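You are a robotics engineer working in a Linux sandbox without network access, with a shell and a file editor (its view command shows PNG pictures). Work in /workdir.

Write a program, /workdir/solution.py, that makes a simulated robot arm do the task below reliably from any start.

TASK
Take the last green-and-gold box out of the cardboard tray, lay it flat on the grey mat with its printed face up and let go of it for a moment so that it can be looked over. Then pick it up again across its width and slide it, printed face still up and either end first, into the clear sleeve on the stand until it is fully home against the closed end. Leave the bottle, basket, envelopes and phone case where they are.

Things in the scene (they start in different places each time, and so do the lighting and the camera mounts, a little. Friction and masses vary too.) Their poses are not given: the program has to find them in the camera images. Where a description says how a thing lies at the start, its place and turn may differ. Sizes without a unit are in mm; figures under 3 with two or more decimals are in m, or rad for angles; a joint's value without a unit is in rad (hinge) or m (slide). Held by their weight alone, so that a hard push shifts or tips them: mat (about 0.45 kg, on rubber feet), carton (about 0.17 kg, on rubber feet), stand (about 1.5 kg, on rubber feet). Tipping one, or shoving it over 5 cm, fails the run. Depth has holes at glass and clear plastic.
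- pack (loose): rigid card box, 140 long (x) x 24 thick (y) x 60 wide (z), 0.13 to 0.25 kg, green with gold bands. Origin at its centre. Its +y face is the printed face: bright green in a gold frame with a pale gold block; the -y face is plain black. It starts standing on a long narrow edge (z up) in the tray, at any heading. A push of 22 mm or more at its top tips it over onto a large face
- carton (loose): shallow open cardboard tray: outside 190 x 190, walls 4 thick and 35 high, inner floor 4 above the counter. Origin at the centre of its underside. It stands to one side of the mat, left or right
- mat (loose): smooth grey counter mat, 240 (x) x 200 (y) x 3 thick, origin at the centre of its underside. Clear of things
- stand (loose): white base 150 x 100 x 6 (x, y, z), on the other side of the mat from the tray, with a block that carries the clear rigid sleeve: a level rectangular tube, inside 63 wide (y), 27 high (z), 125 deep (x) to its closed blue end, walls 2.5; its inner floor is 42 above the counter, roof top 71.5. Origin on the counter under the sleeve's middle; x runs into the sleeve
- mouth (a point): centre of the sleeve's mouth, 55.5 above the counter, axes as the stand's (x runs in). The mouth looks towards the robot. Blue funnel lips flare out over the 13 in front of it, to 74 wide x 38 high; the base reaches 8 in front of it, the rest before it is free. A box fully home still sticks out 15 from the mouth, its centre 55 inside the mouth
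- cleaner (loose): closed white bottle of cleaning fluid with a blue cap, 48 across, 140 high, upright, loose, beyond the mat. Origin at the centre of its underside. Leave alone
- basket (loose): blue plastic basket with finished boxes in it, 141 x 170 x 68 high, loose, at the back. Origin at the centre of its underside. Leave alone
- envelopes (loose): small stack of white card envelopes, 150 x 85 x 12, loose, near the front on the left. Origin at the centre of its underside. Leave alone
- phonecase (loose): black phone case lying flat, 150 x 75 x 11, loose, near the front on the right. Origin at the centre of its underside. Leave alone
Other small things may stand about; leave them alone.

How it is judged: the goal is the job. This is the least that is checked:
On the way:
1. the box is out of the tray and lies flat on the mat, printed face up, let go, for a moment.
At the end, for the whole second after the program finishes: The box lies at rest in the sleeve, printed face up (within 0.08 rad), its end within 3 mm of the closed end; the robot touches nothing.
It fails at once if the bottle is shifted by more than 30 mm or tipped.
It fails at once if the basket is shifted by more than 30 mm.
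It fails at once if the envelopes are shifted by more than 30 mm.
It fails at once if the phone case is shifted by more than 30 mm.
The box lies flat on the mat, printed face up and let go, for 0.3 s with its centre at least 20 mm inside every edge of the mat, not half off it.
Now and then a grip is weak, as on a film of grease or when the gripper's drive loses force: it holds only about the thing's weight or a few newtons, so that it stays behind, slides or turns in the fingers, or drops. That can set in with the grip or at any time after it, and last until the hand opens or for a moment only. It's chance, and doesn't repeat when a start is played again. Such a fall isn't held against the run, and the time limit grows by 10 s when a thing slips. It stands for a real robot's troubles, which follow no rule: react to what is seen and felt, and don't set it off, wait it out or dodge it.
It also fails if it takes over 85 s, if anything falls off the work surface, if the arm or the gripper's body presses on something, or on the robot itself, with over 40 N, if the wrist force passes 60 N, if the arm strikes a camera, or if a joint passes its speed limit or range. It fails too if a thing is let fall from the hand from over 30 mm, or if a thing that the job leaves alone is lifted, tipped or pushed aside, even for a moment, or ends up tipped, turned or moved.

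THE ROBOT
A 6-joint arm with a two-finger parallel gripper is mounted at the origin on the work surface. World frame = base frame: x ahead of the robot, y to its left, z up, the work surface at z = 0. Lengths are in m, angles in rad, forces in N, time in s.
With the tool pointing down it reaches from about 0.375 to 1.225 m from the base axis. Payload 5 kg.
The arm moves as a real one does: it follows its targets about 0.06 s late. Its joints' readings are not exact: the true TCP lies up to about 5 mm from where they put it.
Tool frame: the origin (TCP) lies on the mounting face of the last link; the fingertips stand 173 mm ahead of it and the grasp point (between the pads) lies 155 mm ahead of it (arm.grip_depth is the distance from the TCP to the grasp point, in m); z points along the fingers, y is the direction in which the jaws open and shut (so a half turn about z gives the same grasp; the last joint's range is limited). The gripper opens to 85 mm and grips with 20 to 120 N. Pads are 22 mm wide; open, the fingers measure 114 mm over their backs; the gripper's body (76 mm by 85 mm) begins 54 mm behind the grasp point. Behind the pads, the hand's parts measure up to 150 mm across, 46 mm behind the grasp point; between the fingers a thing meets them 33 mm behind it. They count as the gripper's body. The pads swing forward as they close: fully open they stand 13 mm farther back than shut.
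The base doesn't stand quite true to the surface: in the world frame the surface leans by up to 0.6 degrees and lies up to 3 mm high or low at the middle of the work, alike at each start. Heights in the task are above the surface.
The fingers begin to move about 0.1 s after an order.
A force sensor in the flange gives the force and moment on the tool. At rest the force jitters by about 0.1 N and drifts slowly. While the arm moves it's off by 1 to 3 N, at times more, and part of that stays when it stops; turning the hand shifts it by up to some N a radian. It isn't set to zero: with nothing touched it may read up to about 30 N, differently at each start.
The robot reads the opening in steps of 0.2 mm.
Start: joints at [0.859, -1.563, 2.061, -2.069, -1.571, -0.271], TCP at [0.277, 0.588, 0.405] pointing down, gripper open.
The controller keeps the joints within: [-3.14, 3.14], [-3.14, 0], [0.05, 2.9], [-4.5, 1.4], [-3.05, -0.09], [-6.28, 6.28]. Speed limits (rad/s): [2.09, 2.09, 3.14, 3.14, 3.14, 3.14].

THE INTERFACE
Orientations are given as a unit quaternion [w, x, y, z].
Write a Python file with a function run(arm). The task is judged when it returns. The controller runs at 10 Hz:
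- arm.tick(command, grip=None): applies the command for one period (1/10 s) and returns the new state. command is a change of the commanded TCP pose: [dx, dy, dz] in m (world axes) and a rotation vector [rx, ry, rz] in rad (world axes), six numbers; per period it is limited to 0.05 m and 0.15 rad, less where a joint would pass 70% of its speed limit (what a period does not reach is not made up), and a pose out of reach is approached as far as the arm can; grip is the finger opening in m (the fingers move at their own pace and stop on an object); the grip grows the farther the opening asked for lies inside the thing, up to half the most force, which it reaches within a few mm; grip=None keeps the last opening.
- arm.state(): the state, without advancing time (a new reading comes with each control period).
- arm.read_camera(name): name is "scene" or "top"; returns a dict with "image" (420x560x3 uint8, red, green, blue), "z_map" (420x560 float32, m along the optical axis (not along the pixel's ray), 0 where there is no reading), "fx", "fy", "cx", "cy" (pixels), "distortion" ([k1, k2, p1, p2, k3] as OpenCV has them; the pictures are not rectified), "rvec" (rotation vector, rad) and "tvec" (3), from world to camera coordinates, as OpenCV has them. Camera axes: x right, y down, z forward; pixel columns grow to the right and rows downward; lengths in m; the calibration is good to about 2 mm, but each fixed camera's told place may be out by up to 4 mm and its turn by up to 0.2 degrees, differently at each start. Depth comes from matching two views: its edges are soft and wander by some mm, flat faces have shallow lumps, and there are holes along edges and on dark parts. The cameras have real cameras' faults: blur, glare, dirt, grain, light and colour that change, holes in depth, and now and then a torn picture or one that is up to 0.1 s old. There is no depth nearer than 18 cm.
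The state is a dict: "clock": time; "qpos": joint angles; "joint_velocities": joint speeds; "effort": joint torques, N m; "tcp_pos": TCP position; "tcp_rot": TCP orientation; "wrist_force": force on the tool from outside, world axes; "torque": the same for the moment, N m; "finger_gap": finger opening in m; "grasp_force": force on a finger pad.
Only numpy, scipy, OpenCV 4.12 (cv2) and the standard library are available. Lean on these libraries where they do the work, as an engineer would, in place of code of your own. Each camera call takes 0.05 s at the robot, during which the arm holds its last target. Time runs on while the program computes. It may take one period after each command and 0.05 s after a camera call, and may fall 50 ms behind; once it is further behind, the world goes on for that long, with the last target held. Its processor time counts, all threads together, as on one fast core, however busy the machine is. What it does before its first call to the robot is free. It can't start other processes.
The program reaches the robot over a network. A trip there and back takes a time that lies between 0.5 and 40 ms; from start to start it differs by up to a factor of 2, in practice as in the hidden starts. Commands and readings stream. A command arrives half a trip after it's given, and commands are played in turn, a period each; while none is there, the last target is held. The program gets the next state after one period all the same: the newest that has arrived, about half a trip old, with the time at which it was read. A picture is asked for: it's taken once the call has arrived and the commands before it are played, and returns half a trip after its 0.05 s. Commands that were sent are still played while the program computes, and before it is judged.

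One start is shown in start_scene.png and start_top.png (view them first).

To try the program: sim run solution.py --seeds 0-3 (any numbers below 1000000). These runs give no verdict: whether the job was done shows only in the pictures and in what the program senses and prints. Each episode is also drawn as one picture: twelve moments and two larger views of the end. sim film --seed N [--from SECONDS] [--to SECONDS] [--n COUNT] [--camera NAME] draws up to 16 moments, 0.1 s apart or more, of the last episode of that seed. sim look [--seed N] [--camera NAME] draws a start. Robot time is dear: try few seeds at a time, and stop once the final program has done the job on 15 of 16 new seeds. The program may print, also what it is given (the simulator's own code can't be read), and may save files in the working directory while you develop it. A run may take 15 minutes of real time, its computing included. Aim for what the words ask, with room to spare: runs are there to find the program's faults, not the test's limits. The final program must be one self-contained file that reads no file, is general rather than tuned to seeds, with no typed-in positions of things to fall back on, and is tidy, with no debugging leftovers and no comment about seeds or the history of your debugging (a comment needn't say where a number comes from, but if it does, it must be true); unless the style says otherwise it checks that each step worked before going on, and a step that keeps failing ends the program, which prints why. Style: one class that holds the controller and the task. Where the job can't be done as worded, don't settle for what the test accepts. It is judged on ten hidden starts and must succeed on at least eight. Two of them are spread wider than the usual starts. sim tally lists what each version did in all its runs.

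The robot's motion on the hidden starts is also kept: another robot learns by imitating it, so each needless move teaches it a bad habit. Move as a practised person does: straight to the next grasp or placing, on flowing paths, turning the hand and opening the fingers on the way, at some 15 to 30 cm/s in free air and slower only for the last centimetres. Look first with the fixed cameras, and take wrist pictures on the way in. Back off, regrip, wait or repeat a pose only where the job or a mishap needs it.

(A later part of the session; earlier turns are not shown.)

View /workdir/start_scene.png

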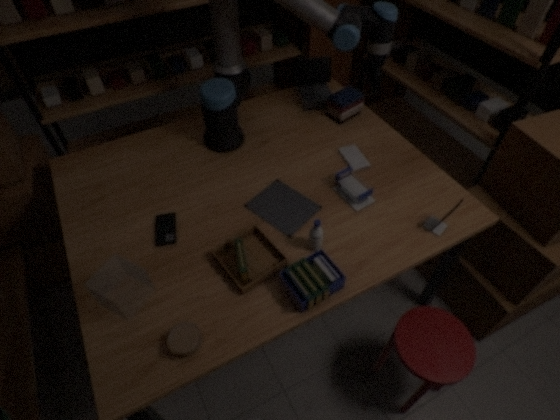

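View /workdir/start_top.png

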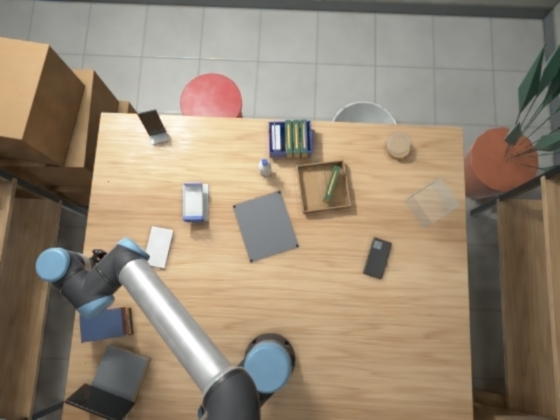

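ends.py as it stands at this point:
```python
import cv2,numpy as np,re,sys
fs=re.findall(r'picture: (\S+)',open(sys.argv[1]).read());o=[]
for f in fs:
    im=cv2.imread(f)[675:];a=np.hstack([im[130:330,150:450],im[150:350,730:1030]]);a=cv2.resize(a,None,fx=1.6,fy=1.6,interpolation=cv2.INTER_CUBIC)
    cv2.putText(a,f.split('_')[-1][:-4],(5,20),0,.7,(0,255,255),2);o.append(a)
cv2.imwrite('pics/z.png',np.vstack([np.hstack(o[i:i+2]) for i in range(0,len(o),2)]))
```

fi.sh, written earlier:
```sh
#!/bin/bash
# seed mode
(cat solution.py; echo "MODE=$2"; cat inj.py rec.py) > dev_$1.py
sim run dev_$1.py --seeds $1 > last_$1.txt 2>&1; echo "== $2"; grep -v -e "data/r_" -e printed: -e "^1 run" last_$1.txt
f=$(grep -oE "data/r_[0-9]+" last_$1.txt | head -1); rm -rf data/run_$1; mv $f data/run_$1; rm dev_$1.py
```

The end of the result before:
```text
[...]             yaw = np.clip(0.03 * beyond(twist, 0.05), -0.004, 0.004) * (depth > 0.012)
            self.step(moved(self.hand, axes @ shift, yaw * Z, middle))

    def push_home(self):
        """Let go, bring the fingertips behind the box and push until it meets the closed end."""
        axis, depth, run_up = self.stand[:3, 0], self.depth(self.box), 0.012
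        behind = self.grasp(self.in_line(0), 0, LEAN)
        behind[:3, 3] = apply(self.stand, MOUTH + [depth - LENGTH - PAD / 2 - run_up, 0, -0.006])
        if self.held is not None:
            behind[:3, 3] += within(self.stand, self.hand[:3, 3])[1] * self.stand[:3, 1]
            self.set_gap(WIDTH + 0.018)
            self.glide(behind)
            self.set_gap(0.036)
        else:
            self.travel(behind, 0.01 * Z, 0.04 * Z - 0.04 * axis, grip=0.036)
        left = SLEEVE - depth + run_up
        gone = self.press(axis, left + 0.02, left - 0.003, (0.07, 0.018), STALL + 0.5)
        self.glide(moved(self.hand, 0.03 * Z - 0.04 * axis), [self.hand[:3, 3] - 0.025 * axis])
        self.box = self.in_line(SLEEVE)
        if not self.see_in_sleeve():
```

```bash
cd /workdir && sim run solution.py --seeds 108-115 | tee fin2.txt && python3 ends.py fin2.txt
```

```text
seed 108: ran (23.04 s, 0.62 s of it while the program computed)
  peaks (forces smoothed over 0.04 s; joint_speed as a share of its limit): {'wrist_N': 22.76, 'joint_speed': 0.39}
  printed:
    The box is home in the sleeve.
seed 109: ran (22.15 s, 0.78 s of it while the program computed)
  peaks (forces smoothed over 0.04 s; joint_speed as a share of its limit): {'wrist_N': 9.81, 'joint_speed': 0.47}
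  printed:
    The box is home in the sleeve.
seed 110: ran (22.83 s, 1.12 s of it while the program computed)
  peaks (forces smoothed over 0.04 s; joint_speed as a share of its limit): {'wrist_N': 20.96, 'joint_speed': 0.44}
  printed:
    The box is home in the sleeve.
seed 111: ran (22.99 s, 0.73 s of it while the program computed)
  peaks (forces smoothed over 0.04 s; joint_speed as a share of its limit): {'wrist_N': 10.93, 'joint_speed': 0.41}
  printed:
    The box is home in the sleeve.
seed 112: ran (23.18 s, 0.78 s of it while the program computed)
  peaks (forces smoothed over 0.04 s; joint_speed as a share of its limit): {'wrist_N': 8.49, 'joint_speed': 0.38}
  printed:
    The box is home in the sleeve.
seed 113: ran (23.72 s, 0.67 s of it while the program computed)
  peaks (forces smoothed over 0.04 s; joint_speed as a share of its limit): {'wrist_N': 11.87, 'joint_speed': 0.36}
  printed:
    The box is home in the sleeve.
seed 114: ran (26.72 s, 0.59 s of it while the program computed)
  peaks (forces smoothed over 0.04 s; joint_speed as a share of its limit): {'wrist_N': 9.39, 'joint_speed': 0.38}
  printed:
    The box is home in the sleeve.
seed 115: ran (21.9 s, 0.53 s of it while the program computed)
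  peaks (forces smoothed over 0.04 s; joint_speed as a share of its limit): {'wrist_N': 14.62, 'joint_speed': 0.47}
  printed:
    The box is home in the sleeve.
seed 108 drawn, picture: /workdir/pics/film_70_108.png
seed 109 drawn, picture: /workdir/pics/film_70_109.png
seed 110 drawn, picture: /workdir/pics/film_70_110.png
seed 111 drawn, picture: /workdir/pics/film_70_111.png
seed 112 drawn, picture: /workdir/pics/film_70_112.png
seed 113 drawn, picture: /workdir/pics/film_70_113.png
seed 114 drawn, picture: /workdir/pics/film_70_114.png
seed 115 drawn, picture: /workdir/pics/film_70_115.png
8 run
```

View /workdir/pics/z.png

View /workdir/pics/film_70_114.png

View /workdir/pics/film_61_102.png

```bash
cd /workdir && sim tally | tail -80; sed -n '1095,1160p' solution.py
```

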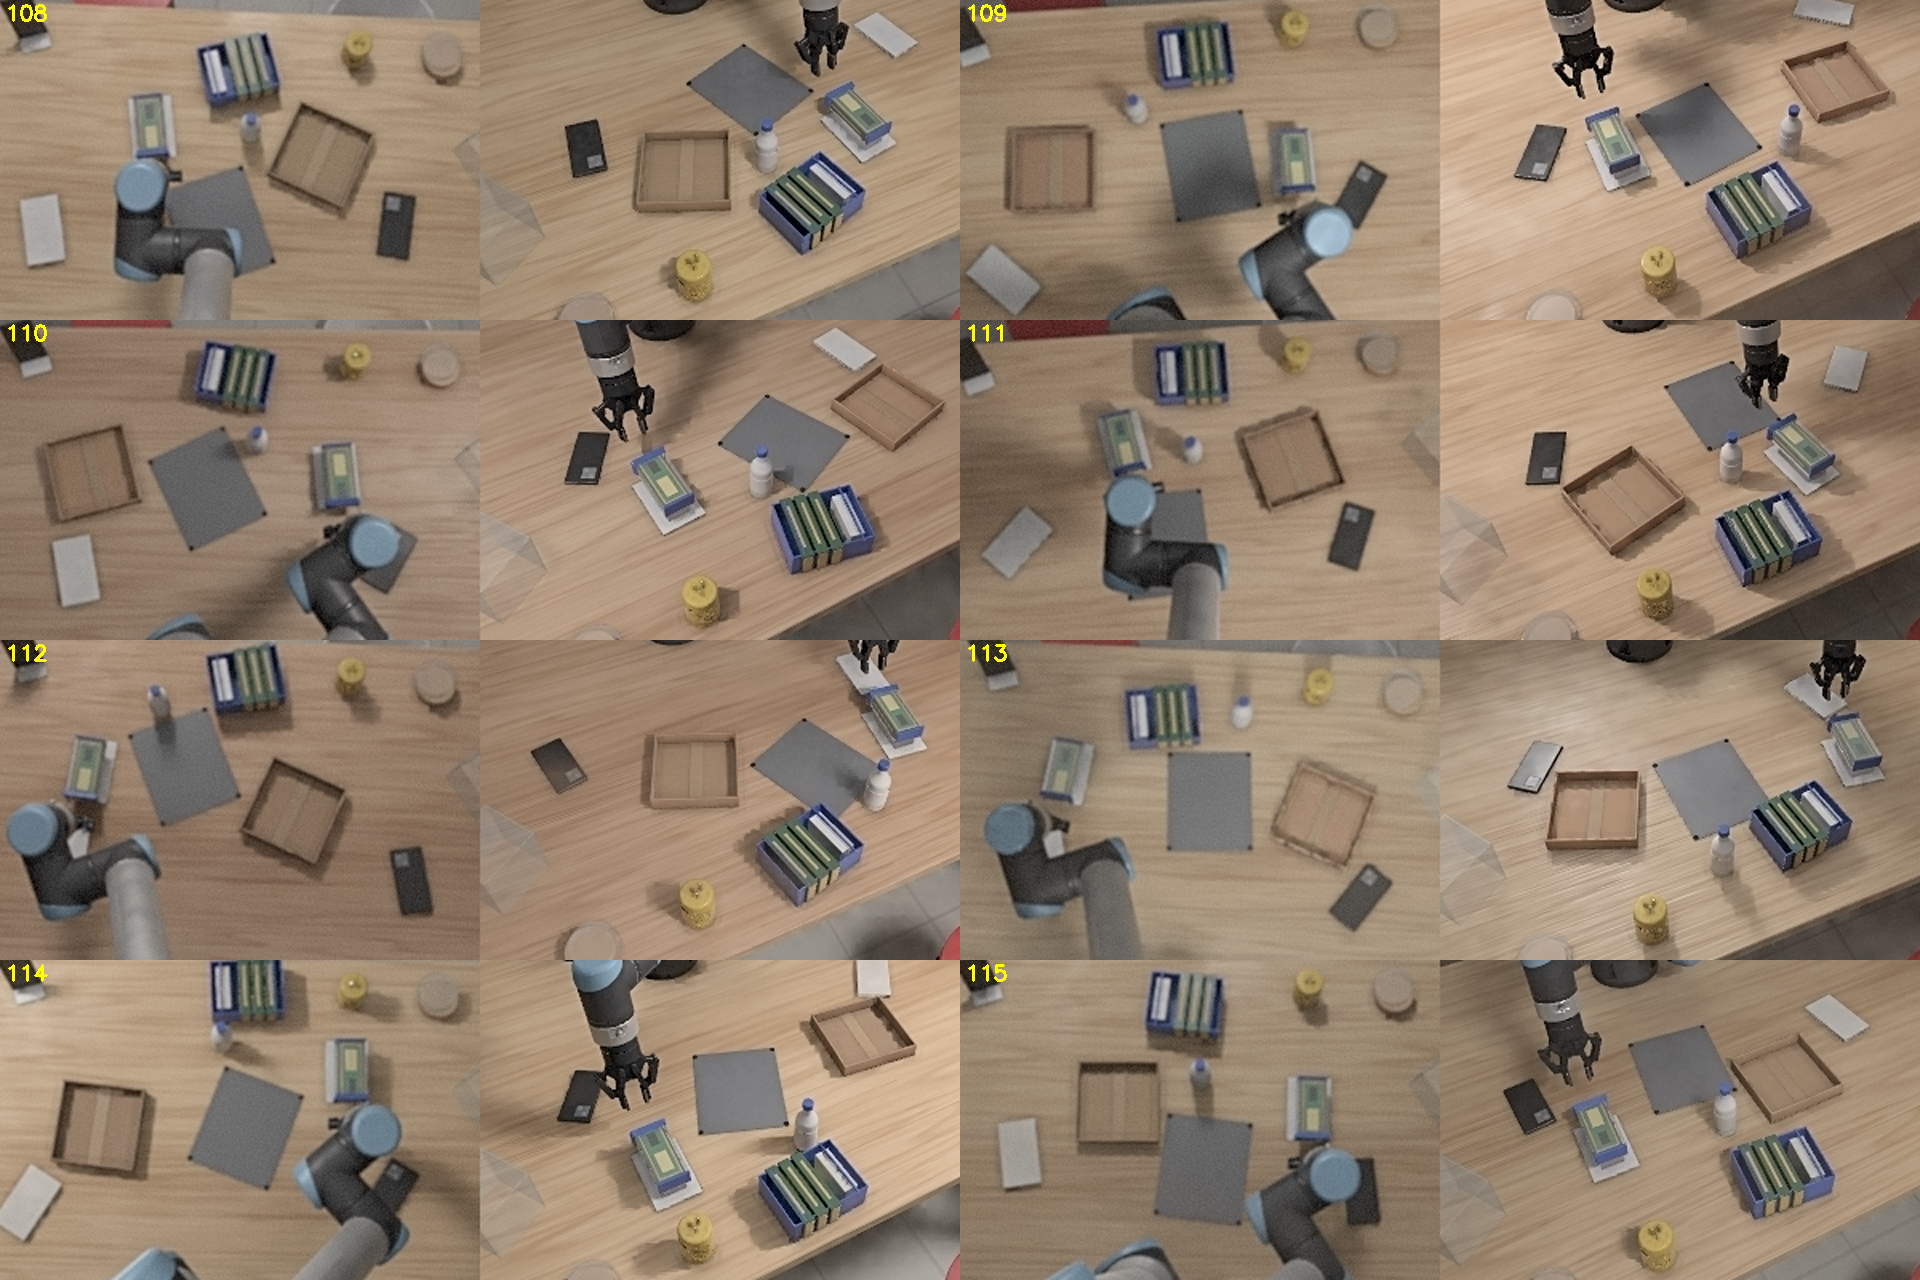

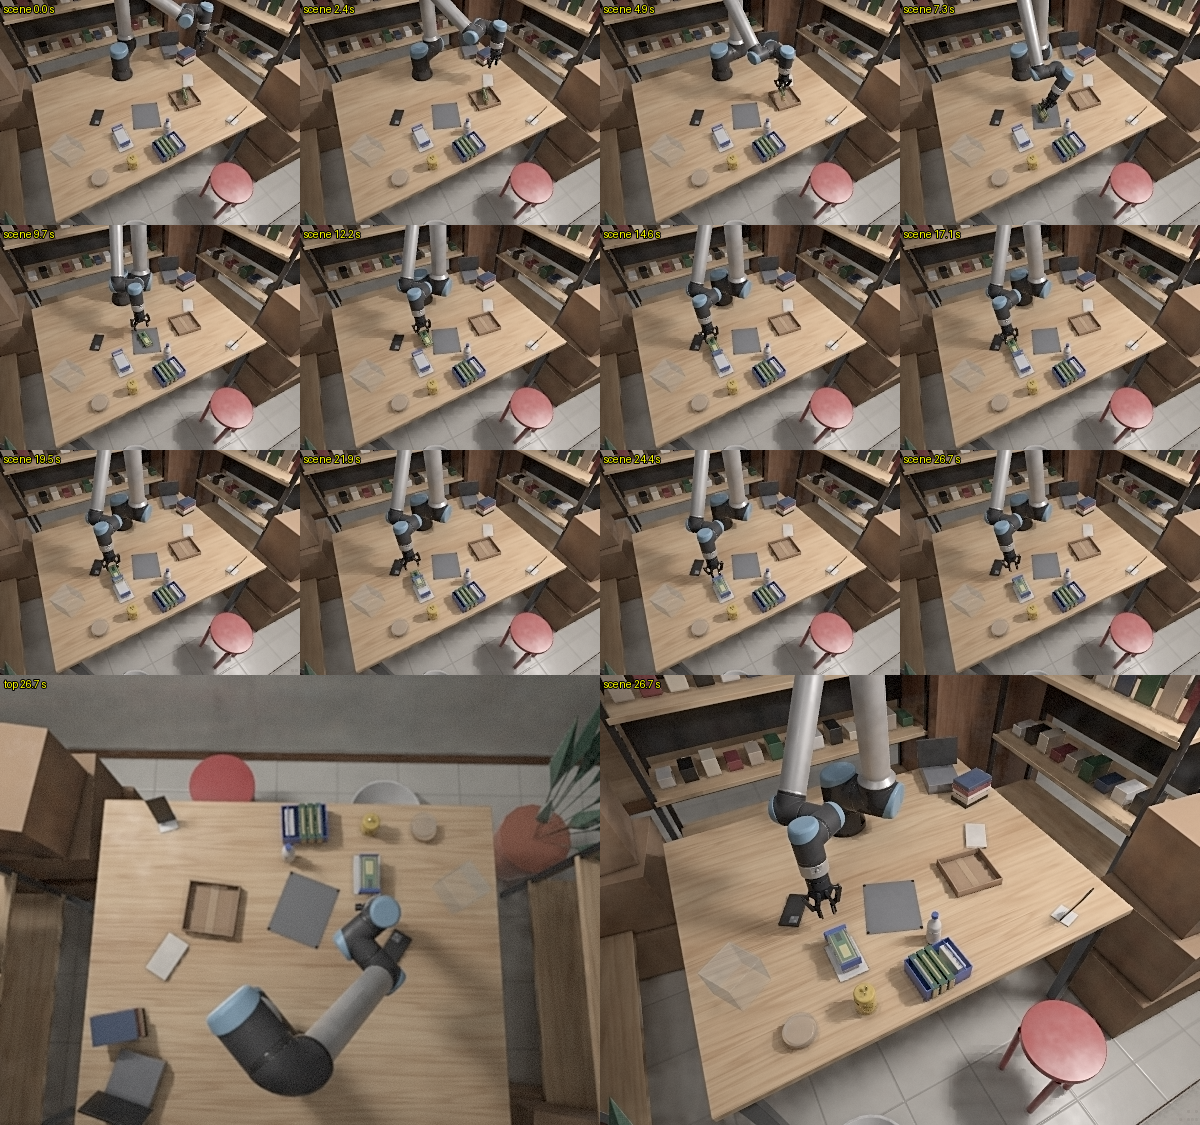

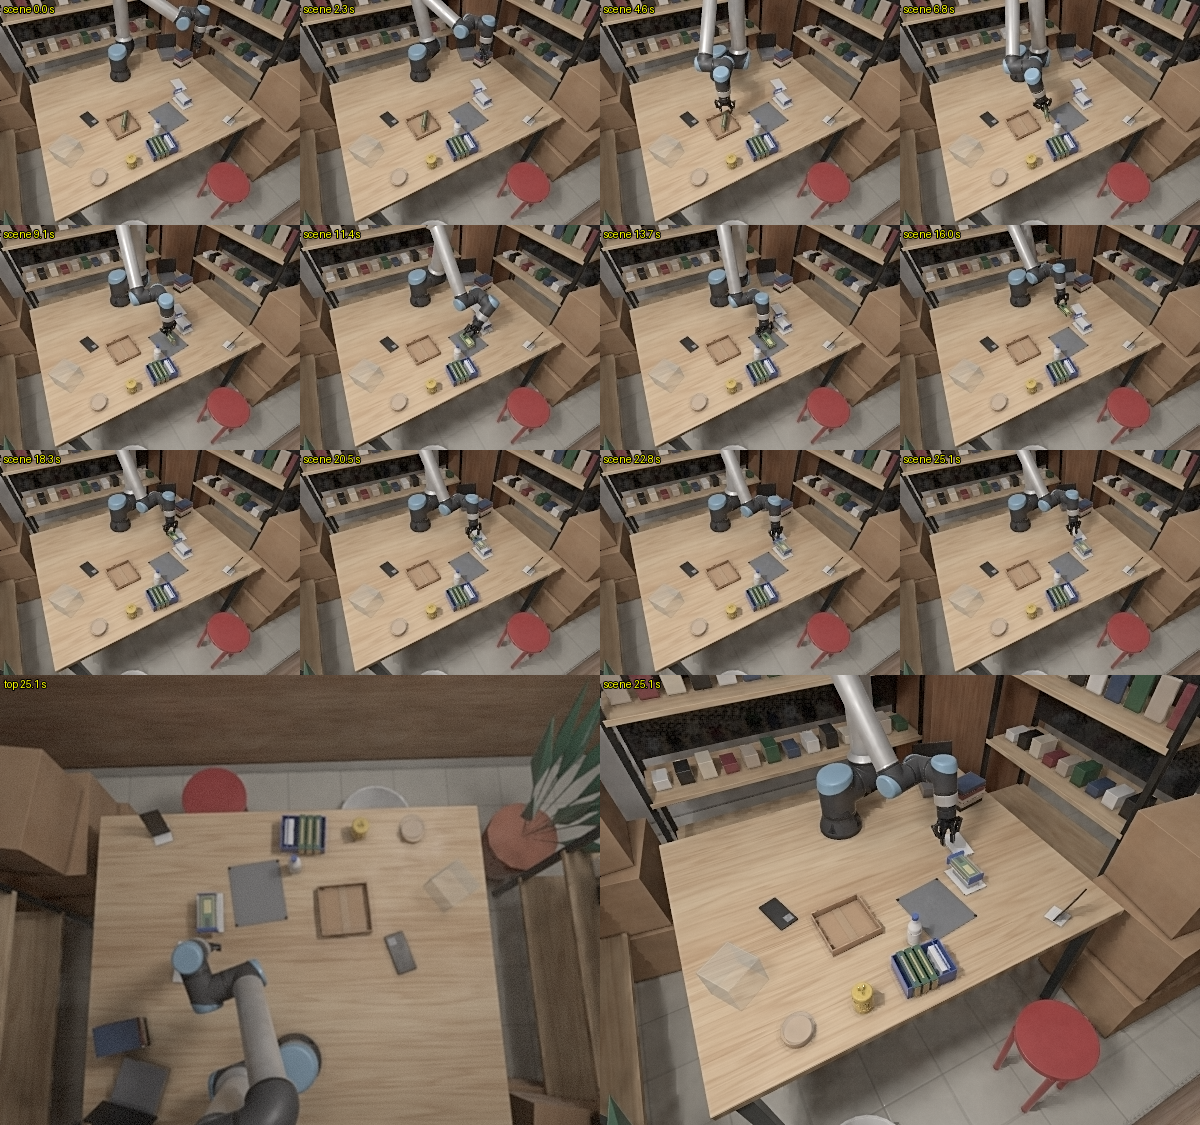

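```text
versions 1-11: 42 runs
version 12, dev_13.py: 1 runs, on seeds 13; peak wrist force 13 N, highest fall 2 mm, largest shift of a thing to be left alone 0 mm
version 13, dev_14.py: 1 runs, on seeds 14; peak wrist force 14 N, highest fall 24 mm, largest shift of a thing to be left alone 0 mm
version 14, dev_15.py: 1 runs, on seeds 15; peak wrist force 9 N, highest fall 27 mm, largest shift of a thing to be left alone 0 mm
version 15, dev_16.py: 1 runs, on seeds 16; peak wrist force 13 N, highest fall 2 mm, largest shift of a thing to be left alone 0 mm
version 16, dev_13.py: 1 runs, on seeds 13; peak wrist force 12 N, highest fall 3 mm, largest shift of a thing to be left alone 0 mm
version 17, dev_18.py: 2 runs, on seeds 17-18; peak wrist force 26 N, highest fall 20 mm, largest shift of a thing to be left alone 0 mm
version 18, dev_19.py: 1 runs, on seeds 19; peak wrist force 12 N, highest fall 42 mm, largest shift of a thing to be left alone 0 mm
version 19, dev_20.py: 1 runs, on seeds 20; peak wrist force 11 N, highest fall 2 mm, largest shift of a thing to be left alone 0 mm
version 20, dev_21.py: 1 runs, on seeds 21; peak wrist force 13 N, highest fall 2 mm, largest shift of a thing to be left alone 0 mm
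version 21, dev_22.py: 1 runs, on seeds 22; peak wrist force 15 N, highest fall 4 mm, largest shift of a thing to be left alone 0 mm
version 22, solution.py as it stands: 16 runs, on seeds 100-115; peak wrist force 23 N, highest fall 5 mm, largest shift of a thing to be left alone 0 mm
version 23, dev.py: 1 runs, on seeds 106; peak wrist force 9 N, highest fall 2 mm, largest shift of a thing to be left alone 0 mm
            self.travel(behind, 0.01 * Z, 0.04 * Z - 0.04 * axis, grip=0.036)
        left = SLEEVE - depth + run_up
        gone = self.press(axis, left + 0.02, left - 0.003, (0.07, 0.018), STALL + 0.5)
        self.glide(moved(self.hand, 0.03 * Z - 0.04 * axis), [self.hand[:3, 3] - 0.025 * axis])
        self.box = self.in_line(SLEEVE)
        if not self.see_in_sleeve():
            raise RuntimeError("the box is not in the sleeve")
        self.home = self.depth(self.box) > SLEEVE - 0.001 and (gone is None or gone > left - 0.012)

    def recover(self):
        """After a mishap, put back a box that is still held, and find it again."""
        if self.held is not None:
            if self.at_sleeve():
                way = self.depth(self.box) + LIPS + STAND_OFF
                self.glide(moved(self.hand, -way * self.stand[:3, 0]))
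            sag = (apply(self.picked_from, CORNERS)[:, 2].min()
                   - apply(self.picked_at @ self.held, CORNERS)[:, 2].min())
            lift = HOVER + max(sag, 0)
            self.travel(moved(self.picked_at, lift * Z), 0.02 * Z, 0.02 * Z)
            # In a light grip the box swivels flat as it meets the surface.
            self.press(-Z, lift, lift, (0.025, 0.01), 8, self.span - 0.0002)
        self.set_gap(WIDE_OPEN)
        lay, self.picked_from = self.picked_from, None
        if lay is not None and lay[2, 1] > 0.999 and np.linalg.norm((lay - self.box)[:3, 3]) < 0.06:
            self.rise_over(lay)
        else:
            self.find_box()

    def next_step(self):
        """What the box's last known pose calls for."""
        face_up = self.box[2, 1] > 0
        self.shown = self.shown or (face_up and self.on_mat())
        if self.shown and self.at_sleeve():
            return self.push_home
        if abs(self.box[2, 2]) > abs(self.box[2, 1]):
            return self.lay_flat
        if self.shown and self.box[2, 1] > 0.999 and not self.in_tray():
            return self.insert
        return self.turn_over if self.on_mat() and not face_up else self.move_to_mat

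    def run(self):
        """Take steps until the box is home, or one of them has been tried too often."""
        tries = Counter()
        step, troubles = self.survey, {}
        while not self.home:
            tries[step] += 1
            if tries[step] > (2 * TRIES if step == self.recover else TRIES):
                why = troubles.get(step, "the box did not end up as it should")
                print(f"Giving up, as {step.__name__} keeps failing: {why}.")
                return
            try:
                step()
                step = self.next_step()
            except RuntimeError as error:
                troubles[step] = error
                print(f"{self.state['clock']:.1f} s, {step.__name__}: {error}.")
                step = self.survey if self.obstacles is None else self.recover
        print("The box is home in the sleeve.")


def run(arm):
    BoxPacker(arm).run()
```

```bash
cd /workdir && for s in 14 15 18 19; do echo "== $s"; grep -n "^MODE" dev_$s.py; done; cat fi.sh; cat inj.py; ls *.txt; sim film --seed 114 --from 13.8 --to 20 --n 16 --camera scene
```

```text
== 14
== 15
== 18
== 19
#!/bin/bash
# seed mode
(cat solution.py; echo "MODE=$2"; cat inj.py rec.py) > dev_$1.py
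sim run dev_$1.py --seeds $1 > last_$1.txt 2>&1; echo "== $2"; grep -v -e "data/r_" -e printed: -e "^1 run" last_$1.txt
f=$(grep -oE "data/r_[0-9]+" last_$1.txt | head -1); rm -rf data/run_$1; mv $f data/run_$1; rm dev_$1.py

# fault injection, development only
_I=dict(n=0,t=None,on=False,done=False)
_close=BoxPacker.close;_step=BoxPacker.step
def close(s,span,sq):
    _close(s,span,sq);_I['n']+=1;_I['k']=0;_I['ask']=span-sq
def step(s,target,grip=None):
    if MODE[0]=='weak' and _I['n']==MODE[1] and not _I['done']:
        _I['k']+=1
        if grip is not None and grip>s.span+.004:_I['done']=True
        elif _I['k']>=MODE[2]+MODE[3] or (_I['k']>MODE[2]+1 and s.state['grasp_force']<.2 and MODE[4]<0):_I['done']=True;grip=_I['ask']
        elif _I['k']>=MODE[2]:grip=s.span+MODE[4]/1000
    _step(s,target,grip)
BoxPacker.close=close;BoxPacker.step=step
if MODE[0]=='face':
    _pe=print_evidence;_c=[0]
    def print_evidence(v,b):
        e=_pe(v,b)
        return e if _I['n']>1 or _I.get('laid') else -e
    _ro=BoxPacker.rise_over
    def ro(s,l): _I['laid']=True;_ro(s,l)
    BoxPacker.rise_over=ro
if MODE[0]=='aim':
    _sl=BoxPacker.slide_in
    def sl(s):
        if not _I['done']:
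            _I['done']=True;s.glide(moved(s.hand,s.stand[:3,:3]@np.array(MODE[1])/1000));s.box=moved(s.box,-s.stand[:3,:3]@np.array(MODE[1])/1000);s.held=np.linalg.inv(s.hand)@s.box
        _sl(s)
    BoxPacker.slide_in=sl
if MODE[0]=='guess':
    _fs=BoxPacker.find_standing_box
    def fs(s,*a): _fs(s,*a);s.box=s.box@HALF_TURN
    BoxPacker.find_standing_box=fs
    _st2=BoxPacker.step
    def st2(s,t,grip=None):
        if _I['n']==1 and not _I['done'] and grip is not None and .055<grip<.0595: grip=.0599;_I['on']=True
        elif _I['on'] and grip is not None and grip>.07:_I['done']=True
        _st2(s,t,grip)
    BoxPacker.step=st2
fin1.txt
fin2.txt
last.txt
last_10.txt
last_12.txt
last_13.txt
last_14.txt
last_15.txt
last_16.txt
last_17.txt
last_18.txt
last_19.txt
last_20.txt
last_21.txt
last_22.txt
last_8.txt
picture: /workdir/pics/part_3_114.png
grep: dev_14.py: No such file or directory
grep: dev_15.py: No such file or directory
grep: dev_18.py: No such file or directory
grep: dev_19.py: No such file or directory
```

View /workdir/pics/part_3_114.png

```bash
cd /workdir && for s in 14 15 18 19; do echo "== $s"; cat last_$s.txt; done; grep -h -A8 "^== (" /tmp/bash_jobs.*/*/stdout 2>/dev/null | grep -B1 -A7 "^seed 19" | head -30; sim tally --help 2>&1 | head
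```

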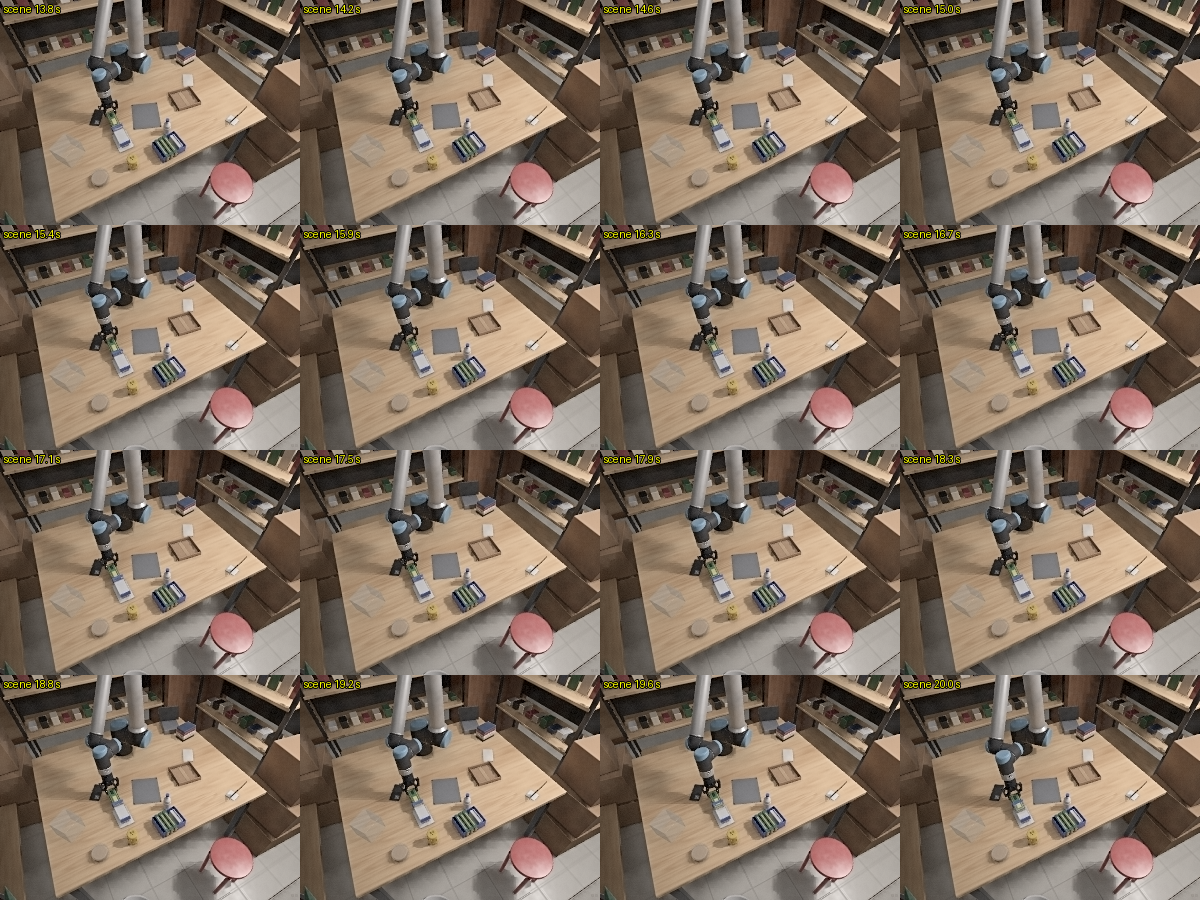

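```text
== 14
seed 14: ran (29.87 s, 1.54 s of it while the program computed)
  peaks (forces smoothed over 0.04 s; joint_speed as a share of its limit): {'wrist_N': 14.05, 'joint_speed': 0.45}
  printed:
    data/r_17992247654636
    4.9 s, lay_flat: the box slipped out of the fingers.
    search [0.24 0.64 0.27 0.65 0.3  0.72 0.75 0.75 0.45 0.65]
    found [556.59 295.34  34.  ] [0. 0. 1.] 0.75
    hover [0.48] 1.0 [-1.91  2.39  0.  ] -0.94
    lying [0.74] 1.0 [ 0.28  0.   -0.79] [ 0.    0.   -0.51]
    ready [0.79 0.8 ] 1.0 [-0.1   1.89  0.  ] sag -2.08 -0.74
    slid -0.0 -0.05 0.0 peak [1.07 0.26 1.43 0.04]
    sleeve [0.49] 1.0 74.13 72.81
    push 62.87 67.26
    sleeve [0.68] 1.0 125.0 123.2
    The box is home in the sleeve.
seed 14 drawn, picture: /workdir/pics/film_44_14.png
1 run
== 15
seed 15: ran (28.49 s, 1.61 s of it while the program computed)
  peaks (forces smoothed over 0.04 s; joint_speed as a share of its limit): {'wrist_N': 9.15, 'joint_speed': 0.51}
  printed:
    data/r_17992248375944
    hover [-0.26] 1.0 [-1.06  1.45  0.  ] -3.42
    lying [0.77] 1.0 [-1.02  0.   -3.02] [ 0.    0.   -0.08]
    12.6 s, insert: the box slipped out of the fingers.
    search [ 0.8   0.8   0.8   0.81  0.8   0.12  0.07  0.4   0.77  0.2  -0.24]
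    found [ 507.55 -135.83   12.  ] [0. 1. 0.] 1.0
    ready [0.71 0.72] 1.0 [ 0.26 -0.42  0.  ] sag -2.11 -2.6
    slid 0.0 0.0 0.0 peak [0.71 0.18 1.07 0.06]
    sleeve [0.34] 1.0 74.49 72.41
    push 62.51 65.66
    sleeve [0.61] 1.0 125.0 123.22
    The box is home in the sleeve.
seed 15 drawn, picture: /workdir/pics/film_45_15.png
1 run
== 18
seed 18: ran (31.21 s, 1.52 s of it while the program computed)
  peaks (forces smoothed over 0.04 s; joint_speed as a share of its limit): {'wrist_N': 12.9, 'joint_speed': 0.51}
  printed:
    data/r_17992251740145
    5.2 s, lay_flat: the box slipped out of the fingers.
    search [0.52 0.7  0.7  0.48 0.7  0.26 0.34 0.31 0.68 0.08]
    found [608.52 247.36  31.73] [-0.25  0.96  0.14] 1.0
    lying [0.77] 1.0 [ 7.57  0.   -2.94] [ 0.    0.   -0.71]
    ready [0.8  0.81] 1.0 [-2.   -0.51  0.  ] sag 4.29 5.8
    snag 0.0 6.72 -0.4 -0.01
    slid -0.01 3.53 -0.07 peak [12.51  0.55  5.33  0.06]
    sleeve [0.66] 1.0 72.23 71.1
    push 64.77 65.54
    sleeve [0.61] 1.0 125.0 122.14
    The box is home in the sleeve.
seed 18 drawn, picture: /workdir/pics/film_49_18.png
1 run
== 19
seed 19: ran (28.83 s, 1.36 s of it while the program computed)
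  peaks (forces smoothed over 0.04 s; joint_speed as a share of its limit): {'wrist_N': 11.51, 'joint_speed': 0.6}
  printed:
    data/r_17992252437525
    5.7 s, lay_flat: the box slipped out of the fingers.
    search [0.35 0.42 0.47 0.48 0.53 0.71 0.73 0.73 0.73 0.55]
    found [466.09 170.91  30.  ] [0. 0. 1.] 0.59
    hover [0.54] 1.0 [-2.27 -0.3   0.  ] -1.63
    lying [0.81] 1.0 [-0.64  0.   -0.34] [0.  0.  0.2]
    ready [0.66 0.69] 1.0 [-0.73 -0.59  0.  ] sag -5.23 -5.24
    slid -0.0 -0.07 0.0 peak [0.56 0.11 1.43 0.02]
    sleeve [0.43] 1.0 73.51 72.79
    push 63.49 66.3
    sleeve [0.74] 1.0 125.0 125.12
    The box is home in the sleeve.
seed 19 drawn, picture: /workdir/pics/film_50_19.png
1 run
usage: sim tally [-h] [program]

positional arguments:
  program

options:
  -h, --help  show this help message and exit
```

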